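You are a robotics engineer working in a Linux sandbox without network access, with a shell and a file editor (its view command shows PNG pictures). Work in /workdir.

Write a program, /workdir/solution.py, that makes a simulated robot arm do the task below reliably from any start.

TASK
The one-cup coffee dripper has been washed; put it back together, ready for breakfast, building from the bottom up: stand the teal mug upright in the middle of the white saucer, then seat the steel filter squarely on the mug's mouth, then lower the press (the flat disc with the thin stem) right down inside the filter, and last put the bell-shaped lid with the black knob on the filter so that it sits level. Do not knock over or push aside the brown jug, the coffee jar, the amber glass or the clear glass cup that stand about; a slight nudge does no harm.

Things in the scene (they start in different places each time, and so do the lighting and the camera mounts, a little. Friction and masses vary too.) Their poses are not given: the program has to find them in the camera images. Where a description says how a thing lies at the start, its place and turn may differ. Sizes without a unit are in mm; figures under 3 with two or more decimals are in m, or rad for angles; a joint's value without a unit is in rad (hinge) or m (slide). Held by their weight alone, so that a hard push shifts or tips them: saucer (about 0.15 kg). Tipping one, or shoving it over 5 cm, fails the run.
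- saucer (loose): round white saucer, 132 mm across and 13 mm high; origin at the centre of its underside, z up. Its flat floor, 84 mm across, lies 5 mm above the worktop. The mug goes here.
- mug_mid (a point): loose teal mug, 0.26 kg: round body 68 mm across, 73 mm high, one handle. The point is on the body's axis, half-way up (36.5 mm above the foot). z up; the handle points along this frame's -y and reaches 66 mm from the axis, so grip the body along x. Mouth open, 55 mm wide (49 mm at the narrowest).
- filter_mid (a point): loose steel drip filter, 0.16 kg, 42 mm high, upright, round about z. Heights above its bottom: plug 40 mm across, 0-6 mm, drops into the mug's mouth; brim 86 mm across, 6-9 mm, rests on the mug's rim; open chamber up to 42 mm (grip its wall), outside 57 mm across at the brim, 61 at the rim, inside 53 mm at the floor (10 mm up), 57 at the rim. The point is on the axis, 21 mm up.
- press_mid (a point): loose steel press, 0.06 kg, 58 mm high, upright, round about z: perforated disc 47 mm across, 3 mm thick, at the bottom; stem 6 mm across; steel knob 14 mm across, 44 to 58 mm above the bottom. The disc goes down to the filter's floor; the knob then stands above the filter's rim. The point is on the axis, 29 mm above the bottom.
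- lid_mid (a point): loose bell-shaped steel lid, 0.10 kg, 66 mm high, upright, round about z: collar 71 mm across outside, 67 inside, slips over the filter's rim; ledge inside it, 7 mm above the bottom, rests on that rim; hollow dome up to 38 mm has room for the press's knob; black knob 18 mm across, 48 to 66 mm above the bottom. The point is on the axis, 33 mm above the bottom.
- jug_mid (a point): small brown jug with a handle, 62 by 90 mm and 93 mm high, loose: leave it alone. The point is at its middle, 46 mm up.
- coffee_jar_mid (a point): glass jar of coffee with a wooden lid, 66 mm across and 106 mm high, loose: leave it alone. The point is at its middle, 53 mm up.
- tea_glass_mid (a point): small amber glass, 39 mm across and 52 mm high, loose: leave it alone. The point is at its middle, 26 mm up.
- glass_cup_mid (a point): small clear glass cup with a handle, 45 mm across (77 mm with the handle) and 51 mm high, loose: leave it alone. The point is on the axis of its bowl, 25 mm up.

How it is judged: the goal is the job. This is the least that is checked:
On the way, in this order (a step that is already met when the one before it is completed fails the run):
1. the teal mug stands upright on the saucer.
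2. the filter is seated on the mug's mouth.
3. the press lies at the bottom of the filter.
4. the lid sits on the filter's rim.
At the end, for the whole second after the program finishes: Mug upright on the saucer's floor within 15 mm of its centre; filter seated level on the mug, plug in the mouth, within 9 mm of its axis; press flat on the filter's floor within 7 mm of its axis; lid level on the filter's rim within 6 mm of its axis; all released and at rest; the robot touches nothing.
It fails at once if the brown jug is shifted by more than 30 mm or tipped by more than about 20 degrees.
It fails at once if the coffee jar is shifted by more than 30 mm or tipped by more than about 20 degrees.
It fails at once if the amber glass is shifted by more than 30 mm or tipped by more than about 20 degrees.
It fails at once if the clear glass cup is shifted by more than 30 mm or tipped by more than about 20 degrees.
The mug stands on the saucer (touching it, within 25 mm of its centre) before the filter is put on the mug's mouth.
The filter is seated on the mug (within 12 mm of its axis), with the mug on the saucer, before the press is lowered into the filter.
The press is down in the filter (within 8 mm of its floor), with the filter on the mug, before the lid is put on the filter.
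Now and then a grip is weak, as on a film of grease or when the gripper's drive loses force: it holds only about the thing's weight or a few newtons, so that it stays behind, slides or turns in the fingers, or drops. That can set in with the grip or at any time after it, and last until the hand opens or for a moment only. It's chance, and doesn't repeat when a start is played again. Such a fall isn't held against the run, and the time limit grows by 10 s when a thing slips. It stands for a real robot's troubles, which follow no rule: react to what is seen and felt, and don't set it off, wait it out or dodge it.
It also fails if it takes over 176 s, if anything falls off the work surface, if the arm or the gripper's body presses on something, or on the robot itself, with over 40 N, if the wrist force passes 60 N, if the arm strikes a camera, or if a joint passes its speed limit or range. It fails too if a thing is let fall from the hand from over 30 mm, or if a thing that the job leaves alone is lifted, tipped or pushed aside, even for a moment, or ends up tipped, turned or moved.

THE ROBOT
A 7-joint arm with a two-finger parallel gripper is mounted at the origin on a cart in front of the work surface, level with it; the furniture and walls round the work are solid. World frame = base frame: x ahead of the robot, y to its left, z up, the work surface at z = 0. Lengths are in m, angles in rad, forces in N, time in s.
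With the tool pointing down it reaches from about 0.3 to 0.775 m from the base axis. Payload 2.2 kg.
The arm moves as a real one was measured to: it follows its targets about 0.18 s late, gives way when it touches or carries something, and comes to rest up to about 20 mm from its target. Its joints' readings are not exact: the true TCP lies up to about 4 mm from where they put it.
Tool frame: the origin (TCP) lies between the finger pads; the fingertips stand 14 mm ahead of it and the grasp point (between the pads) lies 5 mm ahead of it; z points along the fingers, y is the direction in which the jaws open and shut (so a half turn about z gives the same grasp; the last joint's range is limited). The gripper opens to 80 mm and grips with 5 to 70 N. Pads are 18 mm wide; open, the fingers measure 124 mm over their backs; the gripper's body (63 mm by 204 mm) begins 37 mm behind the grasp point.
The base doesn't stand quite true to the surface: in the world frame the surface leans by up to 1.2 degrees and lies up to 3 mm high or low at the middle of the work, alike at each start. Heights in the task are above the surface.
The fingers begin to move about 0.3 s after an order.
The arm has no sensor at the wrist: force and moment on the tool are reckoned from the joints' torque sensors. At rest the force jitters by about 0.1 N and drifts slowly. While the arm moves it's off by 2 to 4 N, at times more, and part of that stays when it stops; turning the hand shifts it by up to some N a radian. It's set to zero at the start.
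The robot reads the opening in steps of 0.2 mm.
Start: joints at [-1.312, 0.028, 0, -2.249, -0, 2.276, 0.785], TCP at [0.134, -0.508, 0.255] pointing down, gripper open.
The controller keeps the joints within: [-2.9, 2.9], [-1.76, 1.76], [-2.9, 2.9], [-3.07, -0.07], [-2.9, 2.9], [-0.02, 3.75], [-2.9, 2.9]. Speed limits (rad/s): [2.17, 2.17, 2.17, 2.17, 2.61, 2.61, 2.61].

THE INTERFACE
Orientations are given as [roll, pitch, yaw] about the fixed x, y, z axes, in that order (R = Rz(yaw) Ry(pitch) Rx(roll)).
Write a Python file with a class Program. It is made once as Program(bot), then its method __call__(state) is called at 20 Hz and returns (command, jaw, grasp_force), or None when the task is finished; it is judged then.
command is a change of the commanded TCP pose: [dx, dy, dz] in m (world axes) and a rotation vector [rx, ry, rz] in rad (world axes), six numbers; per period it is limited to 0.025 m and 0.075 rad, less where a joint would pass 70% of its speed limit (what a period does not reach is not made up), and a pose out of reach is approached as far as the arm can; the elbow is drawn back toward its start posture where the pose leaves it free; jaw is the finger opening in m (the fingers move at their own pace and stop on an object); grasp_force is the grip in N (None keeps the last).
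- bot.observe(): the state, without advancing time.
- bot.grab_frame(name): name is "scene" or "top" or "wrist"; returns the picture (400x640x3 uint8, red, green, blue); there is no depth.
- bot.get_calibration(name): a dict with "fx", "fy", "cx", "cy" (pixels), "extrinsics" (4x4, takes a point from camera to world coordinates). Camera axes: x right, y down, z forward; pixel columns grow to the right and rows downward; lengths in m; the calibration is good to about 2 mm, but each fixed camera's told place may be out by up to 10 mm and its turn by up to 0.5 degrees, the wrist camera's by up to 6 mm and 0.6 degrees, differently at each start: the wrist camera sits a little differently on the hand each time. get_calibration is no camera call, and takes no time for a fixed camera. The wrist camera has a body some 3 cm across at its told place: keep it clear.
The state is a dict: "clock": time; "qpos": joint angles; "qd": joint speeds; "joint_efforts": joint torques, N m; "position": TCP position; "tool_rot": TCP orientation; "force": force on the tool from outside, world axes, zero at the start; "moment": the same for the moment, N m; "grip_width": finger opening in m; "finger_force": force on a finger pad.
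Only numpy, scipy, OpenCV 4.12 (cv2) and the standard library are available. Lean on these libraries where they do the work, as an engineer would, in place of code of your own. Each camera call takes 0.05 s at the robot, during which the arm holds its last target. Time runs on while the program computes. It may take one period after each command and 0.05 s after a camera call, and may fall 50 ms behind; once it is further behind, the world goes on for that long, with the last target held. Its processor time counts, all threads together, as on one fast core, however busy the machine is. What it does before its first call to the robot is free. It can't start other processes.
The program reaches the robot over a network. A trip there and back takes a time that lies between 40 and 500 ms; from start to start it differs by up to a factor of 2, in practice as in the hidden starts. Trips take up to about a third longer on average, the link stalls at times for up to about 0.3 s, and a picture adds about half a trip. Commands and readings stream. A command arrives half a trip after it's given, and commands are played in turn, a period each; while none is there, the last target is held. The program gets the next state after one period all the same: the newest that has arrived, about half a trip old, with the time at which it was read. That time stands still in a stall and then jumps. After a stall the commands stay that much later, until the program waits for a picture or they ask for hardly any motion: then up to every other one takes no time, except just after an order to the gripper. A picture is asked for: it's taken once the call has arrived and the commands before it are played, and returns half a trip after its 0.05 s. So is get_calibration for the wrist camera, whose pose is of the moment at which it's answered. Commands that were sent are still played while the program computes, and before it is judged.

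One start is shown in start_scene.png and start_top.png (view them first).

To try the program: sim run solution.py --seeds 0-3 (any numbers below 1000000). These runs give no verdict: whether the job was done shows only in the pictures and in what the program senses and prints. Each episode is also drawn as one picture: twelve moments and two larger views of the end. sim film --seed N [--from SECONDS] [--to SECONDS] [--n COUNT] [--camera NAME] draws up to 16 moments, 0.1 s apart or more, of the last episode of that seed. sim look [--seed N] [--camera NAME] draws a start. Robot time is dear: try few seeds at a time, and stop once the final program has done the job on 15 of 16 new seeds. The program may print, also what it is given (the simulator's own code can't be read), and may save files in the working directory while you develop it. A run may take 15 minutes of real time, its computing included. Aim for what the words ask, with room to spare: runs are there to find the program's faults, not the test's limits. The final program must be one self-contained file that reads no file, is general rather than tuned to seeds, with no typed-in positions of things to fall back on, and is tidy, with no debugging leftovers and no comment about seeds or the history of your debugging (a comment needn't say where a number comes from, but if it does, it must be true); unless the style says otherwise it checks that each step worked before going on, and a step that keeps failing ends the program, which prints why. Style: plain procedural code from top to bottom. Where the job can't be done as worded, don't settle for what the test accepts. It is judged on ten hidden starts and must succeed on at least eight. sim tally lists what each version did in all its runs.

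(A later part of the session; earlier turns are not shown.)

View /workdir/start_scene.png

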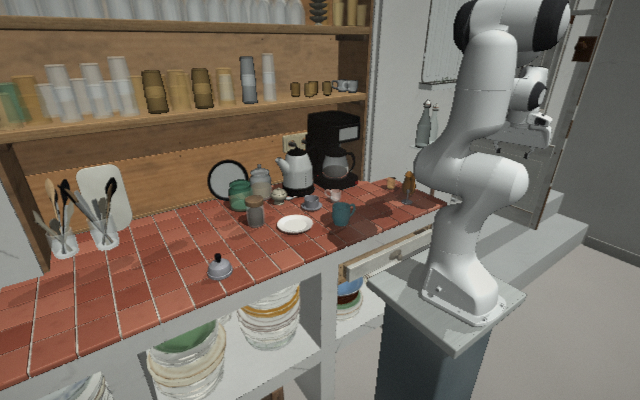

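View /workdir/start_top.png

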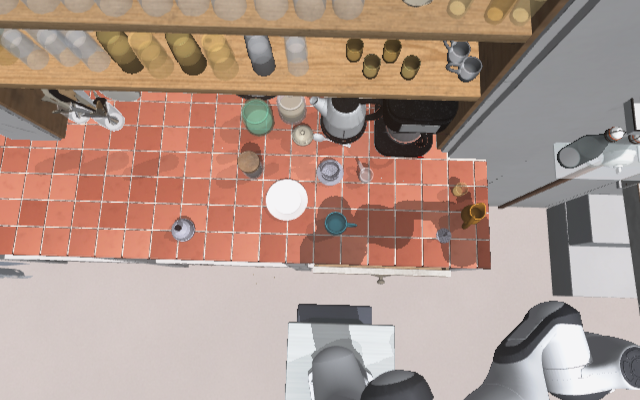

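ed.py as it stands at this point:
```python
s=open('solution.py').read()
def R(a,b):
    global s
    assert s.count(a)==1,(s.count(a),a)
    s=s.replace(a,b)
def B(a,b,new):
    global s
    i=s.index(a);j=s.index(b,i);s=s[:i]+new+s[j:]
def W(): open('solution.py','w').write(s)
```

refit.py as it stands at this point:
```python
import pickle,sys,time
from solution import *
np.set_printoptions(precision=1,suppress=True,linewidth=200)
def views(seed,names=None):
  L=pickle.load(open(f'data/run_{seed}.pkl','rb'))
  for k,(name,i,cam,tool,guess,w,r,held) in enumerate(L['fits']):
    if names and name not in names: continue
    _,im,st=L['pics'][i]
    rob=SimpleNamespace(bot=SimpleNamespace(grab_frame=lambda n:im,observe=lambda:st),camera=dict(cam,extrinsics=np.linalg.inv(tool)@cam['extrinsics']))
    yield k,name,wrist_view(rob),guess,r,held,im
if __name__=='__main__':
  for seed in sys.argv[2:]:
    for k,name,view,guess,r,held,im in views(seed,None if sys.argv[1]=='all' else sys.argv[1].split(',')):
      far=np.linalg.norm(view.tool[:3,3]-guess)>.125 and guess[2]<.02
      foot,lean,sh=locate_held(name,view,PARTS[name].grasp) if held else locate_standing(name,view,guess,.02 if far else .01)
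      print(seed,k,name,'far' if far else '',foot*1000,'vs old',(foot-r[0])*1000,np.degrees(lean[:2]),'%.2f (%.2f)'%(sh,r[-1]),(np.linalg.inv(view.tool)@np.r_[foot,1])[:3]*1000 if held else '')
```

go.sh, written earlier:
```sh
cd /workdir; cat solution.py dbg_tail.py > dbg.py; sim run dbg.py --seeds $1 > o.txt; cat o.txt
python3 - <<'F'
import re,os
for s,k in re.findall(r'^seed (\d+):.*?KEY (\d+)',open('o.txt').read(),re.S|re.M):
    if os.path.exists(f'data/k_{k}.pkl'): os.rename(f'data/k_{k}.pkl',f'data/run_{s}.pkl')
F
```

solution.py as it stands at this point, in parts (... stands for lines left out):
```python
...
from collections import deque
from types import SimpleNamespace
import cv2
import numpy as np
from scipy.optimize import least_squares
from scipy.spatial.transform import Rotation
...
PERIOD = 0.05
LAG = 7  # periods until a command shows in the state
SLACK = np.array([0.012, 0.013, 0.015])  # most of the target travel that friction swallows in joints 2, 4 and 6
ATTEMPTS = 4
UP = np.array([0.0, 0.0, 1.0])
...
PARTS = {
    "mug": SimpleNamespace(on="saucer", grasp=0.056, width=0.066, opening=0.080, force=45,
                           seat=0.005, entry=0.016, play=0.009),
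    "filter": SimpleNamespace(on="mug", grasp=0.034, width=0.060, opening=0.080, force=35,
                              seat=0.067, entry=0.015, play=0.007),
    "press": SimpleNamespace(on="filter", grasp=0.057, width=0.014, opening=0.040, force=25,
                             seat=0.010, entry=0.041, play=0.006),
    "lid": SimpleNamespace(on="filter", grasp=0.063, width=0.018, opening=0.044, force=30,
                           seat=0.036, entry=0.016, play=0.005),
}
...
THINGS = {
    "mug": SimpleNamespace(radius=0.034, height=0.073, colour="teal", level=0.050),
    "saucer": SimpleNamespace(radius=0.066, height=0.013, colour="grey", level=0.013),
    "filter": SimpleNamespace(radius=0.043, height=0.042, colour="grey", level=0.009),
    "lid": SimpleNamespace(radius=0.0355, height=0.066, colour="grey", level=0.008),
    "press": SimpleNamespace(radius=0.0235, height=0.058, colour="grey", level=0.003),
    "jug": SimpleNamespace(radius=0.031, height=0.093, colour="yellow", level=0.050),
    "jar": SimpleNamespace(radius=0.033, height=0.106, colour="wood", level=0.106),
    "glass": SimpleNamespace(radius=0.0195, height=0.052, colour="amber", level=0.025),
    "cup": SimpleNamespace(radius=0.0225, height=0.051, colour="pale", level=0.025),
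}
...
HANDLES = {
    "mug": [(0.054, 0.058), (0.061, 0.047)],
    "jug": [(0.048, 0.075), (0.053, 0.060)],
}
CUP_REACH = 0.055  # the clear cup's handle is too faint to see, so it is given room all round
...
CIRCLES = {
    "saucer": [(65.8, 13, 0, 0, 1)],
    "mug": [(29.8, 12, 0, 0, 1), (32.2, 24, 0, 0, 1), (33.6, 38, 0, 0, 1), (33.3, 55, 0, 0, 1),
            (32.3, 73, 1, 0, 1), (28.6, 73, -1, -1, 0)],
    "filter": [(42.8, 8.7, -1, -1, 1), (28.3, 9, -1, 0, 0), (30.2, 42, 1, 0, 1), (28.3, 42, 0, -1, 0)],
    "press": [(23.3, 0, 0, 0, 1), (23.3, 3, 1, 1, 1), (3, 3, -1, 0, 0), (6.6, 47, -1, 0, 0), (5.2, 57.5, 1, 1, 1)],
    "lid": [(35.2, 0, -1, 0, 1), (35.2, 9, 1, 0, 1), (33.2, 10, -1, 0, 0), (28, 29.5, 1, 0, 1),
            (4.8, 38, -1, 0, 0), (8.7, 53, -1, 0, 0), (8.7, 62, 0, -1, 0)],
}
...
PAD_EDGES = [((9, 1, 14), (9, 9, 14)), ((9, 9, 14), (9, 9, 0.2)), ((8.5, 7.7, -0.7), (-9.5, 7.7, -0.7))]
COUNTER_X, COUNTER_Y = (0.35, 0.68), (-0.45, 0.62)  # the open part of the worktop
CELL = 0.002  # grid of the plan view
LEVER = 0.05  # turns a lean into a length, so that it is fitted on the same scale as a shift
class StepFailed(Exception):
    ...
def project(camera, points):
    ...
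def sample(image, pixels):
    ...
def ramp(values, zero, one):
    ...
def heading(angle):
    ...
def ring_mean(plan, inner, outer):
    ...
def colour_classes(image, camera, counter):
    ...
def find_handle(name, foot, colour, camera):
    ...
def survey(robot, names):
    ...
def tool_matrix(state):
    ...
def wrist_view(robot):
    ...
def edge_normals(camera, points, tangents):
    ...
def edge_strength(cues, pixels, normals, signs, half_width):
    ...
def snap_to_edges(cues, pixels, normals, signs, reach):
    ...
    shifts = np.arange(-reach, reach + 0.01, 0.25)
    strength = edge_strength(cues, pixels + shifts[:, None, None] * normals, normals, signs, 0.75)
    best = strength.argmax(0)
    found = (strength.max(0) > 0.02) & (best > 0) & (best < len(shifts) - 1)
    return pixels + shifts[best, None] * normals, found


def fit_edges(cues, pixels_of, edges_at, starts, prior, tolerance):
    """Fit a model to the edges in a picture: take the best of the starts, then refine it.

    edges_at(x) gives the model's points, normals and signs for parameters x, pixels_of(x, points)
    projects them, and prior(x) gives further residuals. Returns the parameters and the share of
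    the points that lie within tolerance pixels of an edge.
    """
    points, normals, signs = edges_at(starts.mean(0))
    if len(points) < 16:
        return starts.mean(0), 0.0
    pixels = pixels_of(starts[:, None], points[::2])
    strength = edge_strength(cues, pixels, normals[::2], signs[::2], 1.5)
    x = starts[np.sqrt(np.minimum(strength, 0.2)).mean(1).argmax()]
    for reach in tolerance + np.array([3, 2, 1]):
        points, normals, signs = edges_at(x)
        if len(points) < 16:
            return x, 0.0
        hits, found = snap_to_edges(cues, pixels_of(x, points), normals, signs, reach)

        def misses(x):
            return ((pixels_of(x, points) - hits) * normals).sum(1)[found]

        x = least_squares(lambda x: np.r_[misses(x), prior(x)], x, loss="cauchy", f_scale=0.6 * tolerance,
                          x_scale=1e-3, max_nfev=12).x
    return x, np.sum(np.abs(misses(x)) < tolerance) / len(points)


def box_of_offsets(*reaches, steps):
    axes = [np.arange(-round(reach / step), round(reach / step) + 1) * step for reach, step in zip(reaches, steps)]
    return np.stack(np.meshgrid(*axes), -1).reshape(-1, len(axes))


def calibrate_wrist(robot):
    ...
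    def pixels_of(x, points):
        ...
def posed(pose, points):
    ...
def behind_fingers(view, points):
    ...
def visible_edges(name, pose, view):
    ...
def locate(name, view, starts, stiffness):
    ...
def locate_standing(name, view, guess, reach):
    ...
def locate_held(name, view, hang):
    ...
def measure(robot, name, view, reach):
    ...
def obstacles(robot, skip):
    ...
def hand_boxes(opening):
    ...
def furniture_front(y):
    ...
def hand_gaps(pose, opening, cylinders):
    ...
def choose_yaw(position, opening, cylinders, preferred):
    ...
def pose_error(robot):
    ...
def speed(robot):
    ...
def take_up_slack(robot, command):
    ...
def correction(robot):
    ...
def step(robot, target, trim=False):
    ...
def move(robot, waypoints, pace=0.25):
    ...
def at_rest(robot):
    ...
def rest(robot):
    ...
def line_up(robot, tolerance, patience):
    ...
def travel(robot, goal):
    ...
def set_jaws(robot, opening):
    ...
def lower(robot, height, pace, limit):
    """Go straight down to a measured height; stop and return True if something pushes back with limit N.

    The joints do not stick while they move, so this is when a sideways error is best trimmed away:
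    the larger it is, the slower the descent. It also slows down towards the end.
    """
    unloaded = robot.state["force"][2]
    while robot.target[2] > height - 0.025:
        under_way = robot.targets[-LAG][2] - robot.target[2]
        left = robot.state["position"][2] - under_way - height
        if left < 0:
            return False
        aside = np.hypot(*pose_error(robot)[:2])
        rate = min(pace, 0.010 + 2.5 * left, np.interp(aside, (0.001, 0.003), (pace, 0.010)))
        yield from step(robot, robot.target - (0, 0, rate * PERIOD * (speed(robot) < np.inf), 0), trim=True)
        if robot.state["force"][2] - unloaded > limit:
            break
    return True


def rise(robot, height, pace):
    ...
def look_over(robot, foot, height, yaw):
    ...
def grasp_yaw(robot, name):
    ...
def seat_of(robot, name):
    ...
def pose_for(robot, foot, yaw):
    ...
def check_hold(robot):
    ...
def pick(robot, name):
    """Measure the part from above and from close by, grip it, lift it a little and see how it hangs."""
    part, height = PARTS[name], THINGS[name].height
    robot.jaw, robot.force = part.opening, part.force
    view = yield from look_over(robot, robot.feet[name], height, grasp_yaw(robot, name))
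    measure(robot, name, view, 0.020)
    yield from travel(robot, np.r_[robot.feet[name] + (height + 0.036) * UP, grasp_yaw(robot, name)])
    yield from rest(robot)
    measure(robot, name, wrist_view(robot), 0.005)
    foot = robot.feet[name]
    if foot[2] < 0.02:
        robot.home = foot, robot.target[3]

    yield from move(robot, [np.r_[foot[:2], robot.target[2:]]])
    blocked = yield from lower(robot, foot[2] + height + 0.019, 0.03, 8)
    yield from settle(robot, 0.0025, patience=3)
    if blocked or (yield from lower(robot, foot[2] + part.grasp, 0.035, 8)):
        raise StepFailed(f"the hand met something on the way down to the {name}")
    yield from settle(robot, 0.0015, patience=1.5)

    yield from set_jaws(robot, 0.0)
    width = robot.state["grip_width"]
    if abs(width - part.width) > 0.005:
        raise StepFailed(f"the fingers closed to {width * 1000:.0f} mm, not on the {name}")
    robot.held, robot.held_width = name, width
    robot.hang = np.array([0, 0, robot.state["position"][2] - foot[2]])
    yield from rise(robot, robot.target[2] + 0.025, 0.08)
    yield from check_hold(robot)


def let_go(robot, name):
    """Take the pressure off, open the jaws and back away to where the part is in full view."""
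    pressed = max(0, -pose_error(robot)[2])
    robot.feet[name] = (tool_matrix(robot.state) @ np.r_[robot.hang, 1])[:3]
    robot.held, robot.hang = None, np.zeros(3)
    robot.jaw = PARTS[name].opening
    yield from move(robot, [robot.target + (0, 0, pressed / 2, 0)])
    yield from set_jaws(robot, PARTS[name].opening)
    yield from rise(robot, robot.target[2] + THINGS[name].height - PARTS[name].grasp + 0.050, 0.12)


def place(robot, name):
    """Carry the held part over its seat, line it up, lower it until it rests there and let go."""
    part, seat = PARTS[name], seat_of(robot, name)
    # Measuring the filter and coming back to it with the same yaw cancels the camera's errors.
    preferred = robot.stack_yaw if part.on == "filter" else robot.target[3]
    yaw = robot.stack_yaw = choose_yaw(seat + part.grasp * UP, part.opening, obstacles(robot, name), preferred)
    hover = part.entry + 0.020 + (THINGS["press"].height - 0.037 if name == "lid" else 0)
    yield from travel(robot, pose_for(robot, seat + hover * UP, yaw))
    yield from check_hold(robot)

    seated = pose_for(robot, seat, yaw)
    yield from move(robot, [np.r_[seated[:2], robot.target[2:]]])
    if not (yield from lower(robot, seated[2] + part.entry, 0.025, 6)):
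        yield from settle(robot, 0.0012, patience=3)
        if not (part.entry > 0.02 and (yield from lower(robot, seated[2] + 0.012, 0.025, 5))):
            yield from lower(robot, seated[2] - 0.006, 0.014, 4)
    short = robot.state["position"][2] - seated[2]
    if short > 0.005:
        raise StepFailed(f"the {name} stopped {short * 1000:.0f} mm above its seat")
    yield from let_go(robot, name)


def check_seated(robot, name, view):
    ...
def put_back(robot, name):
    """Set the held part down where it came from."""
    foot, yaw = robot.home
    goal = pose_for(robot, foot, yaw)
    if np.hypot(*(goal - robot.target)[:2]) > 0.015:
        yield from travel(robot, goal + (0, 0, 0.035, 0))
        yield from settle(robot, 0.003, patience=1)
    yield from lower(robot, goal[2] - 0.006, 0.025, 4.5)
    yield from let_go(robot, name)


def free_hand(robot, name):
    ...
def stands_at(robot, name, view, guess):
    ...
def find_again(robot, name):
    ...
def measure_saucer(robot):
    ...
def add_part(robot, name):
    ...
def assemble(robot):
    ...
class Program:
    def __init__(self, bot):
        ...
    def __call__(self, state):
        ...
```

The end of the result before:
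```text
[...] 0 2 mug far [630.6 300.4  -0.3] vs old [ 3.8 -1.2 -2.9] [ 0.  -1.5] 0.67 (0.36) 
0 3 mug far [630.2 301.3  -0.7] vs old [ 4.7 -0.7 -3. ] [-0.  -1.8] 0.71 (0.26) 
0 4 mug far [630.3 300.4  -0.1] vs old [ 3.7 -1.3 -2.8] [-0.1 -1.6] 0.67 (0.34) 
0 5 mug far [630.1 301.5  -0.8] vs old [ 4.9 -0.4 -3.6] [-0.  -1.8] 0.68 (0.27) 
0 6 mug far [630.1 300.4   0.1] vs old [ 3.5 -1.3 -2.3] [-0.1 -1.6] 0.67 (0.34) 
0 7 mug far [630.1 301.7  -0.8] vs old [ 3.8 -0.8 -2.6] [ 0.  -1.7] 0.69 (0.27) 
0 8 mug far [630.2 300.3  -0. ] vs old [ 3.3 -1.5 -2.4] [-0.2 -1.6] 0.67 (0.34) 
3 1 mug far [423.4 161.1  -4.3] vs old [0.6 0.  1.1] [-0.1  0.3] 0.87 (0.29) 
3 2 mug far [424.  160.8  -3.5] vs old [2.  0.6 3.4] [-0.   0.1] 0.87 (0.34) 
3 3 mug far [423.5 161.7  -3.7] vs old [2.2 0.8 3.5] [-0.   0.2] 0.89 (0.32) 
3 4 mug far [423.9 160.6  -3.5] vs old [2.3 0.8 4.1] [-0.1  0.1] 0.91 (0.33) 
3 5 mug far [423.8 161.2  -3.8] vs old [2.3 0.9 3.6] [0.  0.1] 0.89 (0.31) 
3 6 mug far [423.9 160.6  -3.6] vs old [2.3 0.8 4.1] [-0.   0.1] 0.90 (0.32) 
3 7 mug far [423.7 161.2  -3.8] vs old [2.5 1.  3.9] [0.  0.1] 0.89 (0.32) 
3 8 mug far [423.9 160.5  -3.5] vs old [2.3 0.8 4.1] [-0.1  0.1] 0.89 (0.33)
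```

```bash
cd /workdir; python3 - <<'E'
from ed import *
B("def fit_edges","def box_of_offsets",'''def refine(cues, pixels_of, edges_at, x, prior, tolerance):
    """Pull a model onto the nearest edges; return it and the share of its points that lie on one."""
    for reach in tolerance + np.array([3, 2, 1]):
        points, normals, signs = edges_at(x)
        if len(points) < 16:
            return x, 0.0
        hits, found = snap_to_edges(cues, pixels_of(x, points), normals, signs, reach)

        def misses(x):
            return ((pixels_of(x, points) - hits) * normals).sum(1)[found]

        x = least_squares(lambda x: np.r_[misses(x), prior(x)], x, loss="cauchy", f_scale=0.6 * tolerance,
                          x_scale=1e-3, max_nfev=8).x
    return x, np.sum(np.abs(misses(x)) < tolerance) / len(points)


def fit_edges(cues, pixels_of, edges_at, starts, prior, tolerance):
    """Fit a model to the edges in a picture, from the three most promising of the starts.

    edges_at(x) gives the model's points, normals and signs for parameters x, pixels_of(x, points)
    projects them, and prior(x) gives further residuals. Returns the parameters and the share of
    the points that lie within tolerance pixels of an edge.
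    """
    points, normals, signs = (rows[::2] for rows in edges_at(starts.mean(0)))
    if len(points) < 8:
        return starts.mean(0), 0.0
    strength = edge_strength(cues, pixels_of(starts[:, None], points), normals, signs, 1.75)
    promise = np.sqrt(np.minimum(strength, 0.2)).mean(1)
    fits = []
    for _ in range(3):
        start = starts[promise.argmax()]
        promise[np.linalg.norm(starts - start, axis=1) < 0.0035] = 0
        fits.append(refine(cues, pixels_of, edges_at, start, prior, tolerance))
    return max(fits, key=lambda fit: fit[1])


''')
R('''    blocked = yield from lower(robot, foot[2] + height + 0.019, 0.03, 8)
    yield from settle(robot, 0.0025, patience=3)
    if blocked or (yield from lower(robot, foot[2] + part.grasp, 0.035, 8)):
        raise StepFailed(f"the hand met something on the way down to the {name}")
    yield from settle(robot, 0.0015, patience=1.5)
''','''    for level, tolerance in ((height + 0.018, 0.002), (part.grasp + 0.001, 0.0015)):
        if (yield from lower(robot, foot[2] + level, 0.035, 8)):
            raise StepFailed(f"the hand met something on the way down to the {name}")
        yield from line_up(robot, tolerance, patience=2.5)
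''')
R("(height + 0.036) * UP","(height + 0.042) * UP")
R("robot.target[2] + 0.025, 0.08)","robot.target[2] + 0.028, 0.06)")
B("    if not (yield from lower(robot, seated[2] + part.entry","    short = ",'''    if not (yield from lower(robot, seated[2] + part.entry, 0.025, 6)):
        yield from line_up(robot, 0.0011, patience=3)
        yield from lower(robot, seated[2] - 0.003, 0.025, 4.5)
    yield from rest(robot)
''')
R("        yield from settle(robot, 0.003, patience=1)\n","")
R("goal[2] - 0.006, 0.025, 4.5)","goal[2] - 0.004, 0.025, 5)\n    yield from rest(robot)")
R('''    pressed = max(0, -pose_error(robot)[2])
''','')
R('''    robot.jaw = PARTS[name].opening
    yield from move(robot, [robot.target + (0, 0, pressed / 2, 0)])
''','')
R('"""Take the pressure off, open the jaws and back','"""Open the jaws and back')
R("+ 0.050, 0.12)","+ 0.052, 0.08)")
R("        if left < 0:","        if left < 0.0003:")
W()
E
python3 refit.py all 2 | tail -12; python3 refit.py mug 0 | head -2; bash go.sh 0-3
```

```text
2 10 filter  [571.1 119.6  67.1] vs old [ 0.  0. -0.] [-0.6  0.4] 0.77 (0.76) 
2 11 press far [468.8 161.   -2.2] vs old [-0.  0. -0.] [-0.7 -0.2] 0.85 (0.82) 
2 12 press  [468.3 162.5  -3. ] vs old [ 0.   0.  -0.1] [-0.4 -0.8] 0.86 (0.85) 
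2 13 press  [472.8 166.   13.2] vs old [ 0. -0. -0.] [-0.2 -1.1] 0.73 (0.68) [ 2.1 -0.1 57.2]
2 14 press  [574.1 119.3 130.9] vs old [-0.2  0.3 -0.4] [-0.4  0.1] 0.68 (0.53) [ 1.6  0.1 57.9]
2 15 filter  [570.8 118.7  67.1] vs old [-0.  0. -0.] [-0.6  0.6] 0.86 (0.85) 
2 16 press  [574.3 117.4  82.1] vs old [ 0.1 -0.   0.1] [ 0.5 -0.8] 0.52 (0.46) 
2 17 lid far [477.7 345.5  -0.4] vs old [-0.   0.  -0.1] [ 0.5 -0.2] 0.91 (0.90) 
2 18 lid  [477.1 346.7  -0.4] vs old [-0.   0.  -0.1] [ 0.5 -0.3] 0.88 (0.86) 
2 19 lid  [482.1 351.3  15.9] vs old [-0.  0.  0.] [ 1.  -0.9] 0.88 (0.75) [-1.  -0.3 62.9]
2 20 lid  [569.2 121.9 155.1] vs old [-0.   0.  -0.3] [0.5 0.1] 0.84 (0.70) [-1.3 -0.4 63. ]
2 21 lid  [571.7 116.9 104.8] vs old [-0. -0. -0.] [-0.4  0.1] 0.85 (0.82) 
0 1 mug far [630.5 301.3  -0.9] vs old [ 4.1 -0.9 -2.6] [ 0.  -1.7] 0.69 (0.29) 
0 2 mug far [630.6 300.4  -0.3] vs old [ 3.8 -1.2 -2.9] [ 0.  -1.5] 0.67 (0.36) 
seed 0: ran (92.32 s, 2.95 s of it while the program computed)
  peaks (forces smoothed over 0.04 s; joint_speed as a share of its limit): {'wrist_N': 4.93, 'joint_speed': 0.42}
  printed:
    KEY 1098852359
    0.0    yaw 3.45 gap 10.7
    6.8    cal [ 3.2 -2.2  6.2]
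    7.1    fit saucer [545.9 183.9  -3.1] d [-2.1 -4.1 -3.1] lean [-0.1 -1. ] 0.93
    7.1    yaw 3.44 gap 10.6
    9.6    fit mug [631.1 300.9  -1.5] d [-0.8  1.   1.6] lean [-0.1 -1.9] 0.72
    9.6    yaw 3.44 gap 10.7
    11.0    fit mug [630.4 302.   -2.2] d [-0.7  1.  -0.7] lean [-0.3 -2. ] 0.77
    17.0    fit mug [628.8 300.7  17.3] hang [ 1.8 -0.8 57. ] lean [-1.  -0.5] 0.79
    20.2    fit mug [539.5 180.9  19.6] hang [ 1.4 -0.7 56.7] lean [-1.9  0. ] 0.78
    24.3    letgo mug [ 3.   0.8 -1.3] err [-3.  -0.8 -0.3]
    27.3    fit mug [550.9 182.8   1.4] d [ 5.  -1.1 -0.5] lean [-0.4 -2.1] 0.79
    27.3 The mug is in place.
    31.4    fit filter [ 372.5 -352.5   -7. ] d [-3.4 -0.4 -3.9] lean [-0.6  0.1] 0.92
    33.3    fit filter [ 373.9 -350.6   -7.3] d [ 1.4  2.  -0.3] lean [-0.3  0.5] 0.78
    39.4    fit filter [ 372.6 -349.7   12.3] hang [ 0.2 -0.1 33.2] lean [0.3 0.6] 0.89
    43.5    fit filter [548.1 177.4  97.2] hang [ 0.1 -0.  33.7] lean [-0.6  0.4] 0.69
    47.1    letgo filter [ 1.9  0.4 -0.3] err [-1.9 -0.4 -4.6]
    50.1    fit filter [554.4 181.6  68. ] d [ 3.6 -1.2 -0.4] lean [-0.  -1.5] 0.79
    50.1 The filter is in place.
    52.3    fit press [514.8  19.2  -3.7] d [-1.1  1.3 -0.6] lean [-0.7 -0.8] 0.79
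    53.7    fit press [514.4  20.8  -4.1] d [-0.4  1.6 -0.4] lean [-0.5 -0.8] 0.80
    59.5    fit press [513.   20.6  15.8] hang [-0.2 -0.5 57.3] lean [-0.5  0.6] 0.68
    59.5    yaw 3.77 gap 11.0
    62.0    fit press [552.6 184.4 134.6] hang [-0.9 -0.5 58. ] lean [2.6 0.4] 0.54
    67.0    letgo press [ 0.9 -0.1 -1. ] err [-0.9  0.1  1.9]
    69.8    fit filter [555.  180.8  67.9] d [ 0.6 -0.8 -0.1] lean [-0.  -1.5] 0.81
    69.8    fit press [557.6 180.8  76.2] d [ 2.6 -0.1 -1.7] lean [-0.2 -1.8] 0.45
    69.8 The press is in place.
    73.0    fit lid [ 550.  -159.5   -2.9] d [-1.9  0.6  0.2] lean [-0.4 -1.2] 0.83
    74.6    fit lid [ 550.  -158.4   -3.5] d [-0.   1.1 -0.6] lean [-0.5 -1.3] 0.78
    81.0    fit lid [ 548.9 -158.8   18.2] hang [-0.7 -0.9 62.2] lean [ 0. -0.] 0.76
    84.4    fit lid [552.3 177.9 156.9] hang [-1.1 -0.9 63.4] lean [ 0.4 -0.1] 0.79
    88.2    letgo lid [ 1.  -0.2  0.4] err [-1.   0.2  2.9]
    90.9    fit lid [557.1 179.3 104.5] d [ 2.1 -1.5  0.6] lean [ 0.7 -2. ] 0.77
    90.9 The lid is in place.
seed 1: ran (93.17 s, 2.69 s of it while the program computed)
  peaks (forces smoothed over 0.04 s; joint_speed as a share of its limit): {'wrist_N': 4.84, 'joint_speed': 0.35}
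  printed:
    KEY 2946117564
    4.8    cal [2.2 3.7 5.4]
    5.2    fit saucer [ 557.3 -125.2   -5. ] d [  9.3 -19.2  -5. ] lean [-0.7  0.2] 0.97
    9.3    fit mug [430.5 494.3  -2.3] d [1.2 5.5 2.7] lean [ 0.4 -0. ] 0.98
    10.9    fit mug [429.9 495.   -2.7] d [-0.7  0.7 -0.4] lean [ 0.6 -0.3] 0.96
    16.3    fit mug [428.9 495.7  16.7] hang [-1.7  0.7 55.9] lean [-0.1 -0.3] 0.77
    21.3    fit mug [ 547.5 -114.5   18.7] hang [-1.9  0.5 56. ] lean [1.2 1.7] 0.85
    25.5    letgo mug [ 1.3 -0.3 -1.4] err [-1.3  0.3 -0.6]
    28.5    fit mug [ 556.6 -127.2   -1.4] d [-0.7 -1.9 -1.4] lean [-0.3  1.2] 0.91
    28.5 The mug is in place.
    32.1    fit filter [496.1 380.7  -2.1] d [2.8 4.  2.9] lean [-0.4 -0.5] 0.92
    33.9    fit filter [494.8 382.5  -2.1] d [-1.3  1.7  0. ] lean [-0.2 -0.9] 0.89
    39.8    fit filter [494.6 382.2  19. ] hang [-1.3  0.3 33.1] lean [-0.7 -0.3] 0.95
    44.0    fit filter [ 558.2 -122.1  100. ] hang [-1.3  0.1 33.2] lean [ 0.3 -0.1] 0.78
    48.3    letgo filter [ 2.1 -0.5  0.5] err [-2.1  0.5 -1.6]
    51.0    fit filter [ 557.9 -129.4   65.7] d [ 1.3 -2.3  0.2] lean [-0.3 -0.6] 0.81
    51.0 The filter is in place.
    53.9    fit press [435.1 190.   -2.9] d [-0.2  5.2  2.1] lean [-0.9 -0.5] 0.82
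    55.3    fit press [434.5 191.3  -3.3] d [-0.6  1.3 -0.4] lean [-0.2 -0.2] 0.80
    61.8    fit press [431.6 189.6  16.5] hang [ 0.4  0.1 56.2] lean [-0.4  0.3] 0.83
    61.8    yaw 0.42 gap 11.0
    65.2    fit press [ 554.2 -129.2  139.2] hang [ 0.1  0.2 57. ] lean [-0.5  0.1] 0.62
    69.3    letgo press [ 0.9  0.1 -0.1] err [-0.9 -0.1 -3.4]
    72.0    fit filter [ 557.5 -130.3   65.3] d [-0.4 -0.8 -0.4] lean [-0.3 -0.4] 0.74
    72.0    fit press [ 559.9 -130.6   80.1] d [ 2.4 -0.3  4.8] lean [-1.6  1. ] 0.42
    72.0 The press is in place.
    74.2    fit lid [439.  -45.   -3.2] d [-0.3  4.2  1.9] lean [-0.5  0.9] 0.96
    75.7    fit lid [439.1 -43.6  -3.4] d [ 0.1  1.4 -0.2] lean [-0.4  0.8] 0.91
    80.3    WEAK 14.8997363448143 0.017478999999999998
    81.9    fit lid [435.9 -42.8  15.3] hang [ 1.2 -0.2 63.1] lean [0.7 1.3] 0.88
    83.4    WEAK 12.932521104812622 0.017478999999999998
    84.5    fit lid [ 561.1 -130.4  161.1] hang [ 0.8 -0.2 63.8] lean [-0.5 -0.2] 0.80
    86.4    WEAK 12.932438850402832 0.017478999999999998
    88.9    letgo lid [ 0.8  0.  -0.1] err [-0.8 -0.  -1.6]
    91.7    fit lid [ 557.5 -132.   102.1] d [ 0.  -1.8  0.7] lean [-0.5 -0.2] 0.85
    91.7 The lid is in place.
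seed 2: ran (103.07 s, 2.88 s of it while the program computed)
  peaks (forces smoothed over 0.04 s; joint_speed as a share of its limit): {'wrist_N': 5.25, 'joint_speed': 0.44}
  printed:
    KEY 4250079576
    0.0    yaw -0.38 gap 10.8
    5.4    cal [ 4.5 -1.4  4. ]
    5.7    fit saucer [574.8 116.5  -3. ] d [-7.2 -5.5 -3. ] lean [-0.4 -0.7] 0.96
    5.7    yaw -0.34 gap 10.0
    9.5    fit mug [ 465.4 -387.5   -3.9] d [-1.4  0.1 -0.8] lean [-0.2  1.6] 0.79
    9.5    yaw -0.39 gap 11.2
    11.0    fit mug [ 465.2 -386.3   -8.8] d [-0.2  1.1 -5. ] lean [-0.7  1.2] 0.80
    17.1    fit mug [ 465.9 -386.9   10.8] hang [ 1.8  0.8 54.6] lean [-0.2  1.5] 0.79
    21.9    fit mug [564.5 109.9  20.6] hang [ 1.6  1.  54.5] lean [-0.7  3.2] 0.81
    25.7    letgo mug [3.1 0.7 0. ] err [-3.1 -0.7 -2.1]
    28.7    fit mug [577.5 116.3   0.6] d [ 2.8 -0.2 -1.4] lean [-0.4  0.5] 0.83
    28.7 The mug is in place.
    31.5    fit filter [ 549.8 -138.3   -5.1] d [-1.   1.2 -2.1] lean [-0.3  0.2] 0.92
    33.1    fit filter [ 550.2 -136.7   -5.2] d [ 0.4  1.6 -0.1] lean [-0.4 -0.3] 0.88
    39.5    fit filter [ 548.6 -135.7   14.3] hang [-0.4 -0.1 33.5] lean [-0.2  0.9] 0.94
    42.8    fit filter [577.5 115.3  99.6] hang [-0.1 -0.2 33.6] lean [-0.2  0.9] 0.79
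    46.2    letgo filter [1.7 0.2 0.2] err [-1.7 -0.2 -0.1]
    48.9    fit filter [579.4 115.9  67.3] d [ 1.8 -0.4 -0.3] lean [-0.6  0.1] 0.74
    48.9 The filter is in place.
    51.8    fit press [468.8 161.2  -2.2] d [2.  0.7 0.8] lean [-0.7 -0.2] 0.92
    53.2    fit press [467.9 162.5  -3.2] d [-0.9  1.4 -1. ] lean [-0.4 -0.3] 0.81
    57.1    WEAK 10.48485517501831 0.01362
    58.2 Attempt 1 with the press: the press slipped out of the grip.
    58.3 While putting it back, the press slipped out of the grip.
    61.2    fit press [468.7 158.7  -2.2] d [-1.1 -3.6  1. ] lean [-0.9 -0.4] 0.89
    62.6    fit press [468.6 158.6  -2.4] d [-0.1 -0.1 -0.2] lean [-0.7 -0.3] 0.89
    64.1    fit press [467.7 160.2  -3.2] d [-0.9  1.5 -0.8] lean [-0.6 -0.6] 0.80
    70.2    fit press [465.6 158.9  17. ] hang [ 0.2  0.2 57. ] lean [-0.8  0.4] 0.75
    70.2    yaw -1.45 gap 11.0
    73.5    fit press [578.6 117.3 137.7] hang [ 0.1  0.2 57. ] lean [ 0.2 -0.5] 0.63
    78.0    letgo press [ 0.9 -0.1  1. ] err [-0.9  0.1 -0.1]
    80.6    fit filter [579.4 115.7  66.9] d [ 0.  -0.2 -0.4] lean [-0.3  0.3] 0.85
    80.6    fit press [581.2 114.4  81.8] d [ 1.8 -1.3  4.9] lean [ 0.5 -0.3] 0.50
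    80.6 The press is in place.
    83.3    fit lid [477.6 345.8  -0.2] d [ 0.8 -0.6  2.8] lean [ 0.7 -0.5] 0.91
    84.8    fit lid [476.9 346.8  -0.5] d [-0.7  1.  -0.2] lean [ 0.7 -0.3] 0.91
    90.6    fit lid [477.5 347.2  21.4] hang [-0.5 -0.9 63.5] lean [0.3 0.3] 0.88
    93.8    fit lid [581.  118.  162.6] hang [-0.8 -0.9 63.8] lean [ 0.4 -0.2] 0.86
    98.9    letgo lid [ 0.7 -0.   1.9] err [-0.7  0.  -5.4]
    101.6    fit lid [580.4 113.5 105.1] d [ 1.  -2.2  2.2] lean [-0.   0.2] 0.85
    101.6 The lid is in place.
seed 3: ran (90.23 s, 2.75 s of it while the program computed)
  peaks (forces smoothed over 0.04 s; joint_speed as a share of its limit): {'wrist_N': 5.49, 'joint_speed': 0.32}
  printed:
    KEY 268301908
    4.7    cal [-0.6 -0.7  6.6]
    5.0    fit saucer [ 477.6 -115.8   -5.7] d [-0.4  4.2 -5.7] lean [-0.2  0.5] 0.98
    7.8    fit mug [423.4 161.4  -4.2] d [1.8 3.2 1.5] lean [0.  0.2] 0.86
    9.3    fit mug [422.5 162.3  -4.7] d [-0.9  0.9 -0.5] lean [0.2 0.6] 0.86
    13.4    WEAK 35.79538024166652 0.065149
    15.0    fit mug [418.2 161.3  10.6] hang [-0.6 -0.2 55. ] lean [-0.   1.2] 0.70
    18.2    fit mug [ 472.3 -110.2   25.4] hang [-1.  -0.3 55.3] lean [0.5 1.3] 0.74
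    21.9    letgo mug [ 1.  -0.2 -0.9] err [-1.   0.2 -2.3]
    24.8    fit mug [ 477.  -117.9   -1.6] d [-0.6 -2.1 -0.9] lean [-0.2  1. ] 0.86
    24.8 The mug is in place.
    28.3    fit filter [418.8 393.2  -2.2] d [3.2 1.  3.5] lean [-0.3 -0.6] 0.90
    30.1    fit filter [417.4 394.5  -2.2] d [-1.4  1.3 -0. ] lean [ 0.2 -0.6] 0.86
    36.1    fit filter [415.9 393.9  17.5] hang [-1.6  0.3 32.3] lean [-0.6 -0. ] 0.92
    40.0    fit filter [ 479.9 -112.3  100.8] hang [-1.6  0.1 32.4] lean [ 0.1 -1. ] 0.73
    43.9    letgo filter [ 1.2 -0.5  0.6] err [-1.2  0.5 -8.9]
    46.7    fit filter [ 477.5 -119.9   65.2] d [ 0.5 -2.  -0.1] lean [ 0.2 -0.5] 0.72
    46.7 The filter is in place.
    48.7    fit press [575.7 -34.6  -3.1] d [0.2 1.2 2.7] lean [-0.4 -0.1] 0.75
    50.4    fit press [575.7 -33.4  -3.8] d [-0.1  1.2 -0.7] lean [-0.6 -0. ] 0.67
    56.4    fit press [575.9 -33.4  18. ] hang [ 0.2  0.3 56.4] lean [0.2 0.9] 0.53
    56.4    yaw 0.40 gap 11.0
    58.9    fit press [ 482.  -120.   138.7] hang [ 0.1  0.3 57.1] lean [0.1 0.3] 0.46
    63.4    letgo press [ 1.1  0.  -0.3] err [-1.1 -0.  -2.7]
    66.2    fit filter [ 477.5 -120.6   65.2] d [ 0.  -0.7 -0. ] lean [ 0.1 -0.5] 0.76
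    66.2    fit press [ 481.8 -119.2   84.4] d [4.3 1.4 9.2] lean [-1.2  2.3] 0.27
    66.2 Attempt 1 with the press: the press is not standing upright where it was expected.
    68.5    fit filter [ 477.3 -120.9   65.1] d [-0.2 -0.3 -0.1] lean [ 0.1 -0.4] 0.75
    68.5    fit press [ 478.8 -122.9   76. ] d [ 1.5 -2.   0.9] lean [-1.9 -0.3] 0.30
    68.5 The press is in place.
    70.8    fit lid [452.8  36.6  -2.1] d [1.2 2.4 3.7] lean [-1.2  0.7] 0.82
    72.6    fit lid [452.7  37.7  -2.4] d [-0.1  1.1 -0.3] lean [-1.2  0.7] 0.79
    78.4    fit lid [449.1  38.1  16.1] hang [ 1.6  0.7 64.3] lean [-0.3  1.6] 0.74
    81.3    fit lid [ 476.6 -118.9  159.8] hang [ 1.6  0.7 65. ] lean [0.3 0.6] 0.69
    85.6    letgo lid [ 1.1 -0.   0.8] err [-1.1  0.  -4.9]
    88.7    fit lid [ 477.9 -122.4  101.9] d [ 0.6 -1.5  0.8] lean [-0.   0.2] 0.78
    88.7 The lid is in place.
seed 0 drawn, picture: /workdir/pics/film_36_0.png
seed 1 drawn, picture: /workdir/pics/film_36_1.png
seed 2 drawn, picture: /workdir/pics/film_36_2.png
seed 3 drawn, picture: /workdir/pics/film_36_3.png
4 run
```

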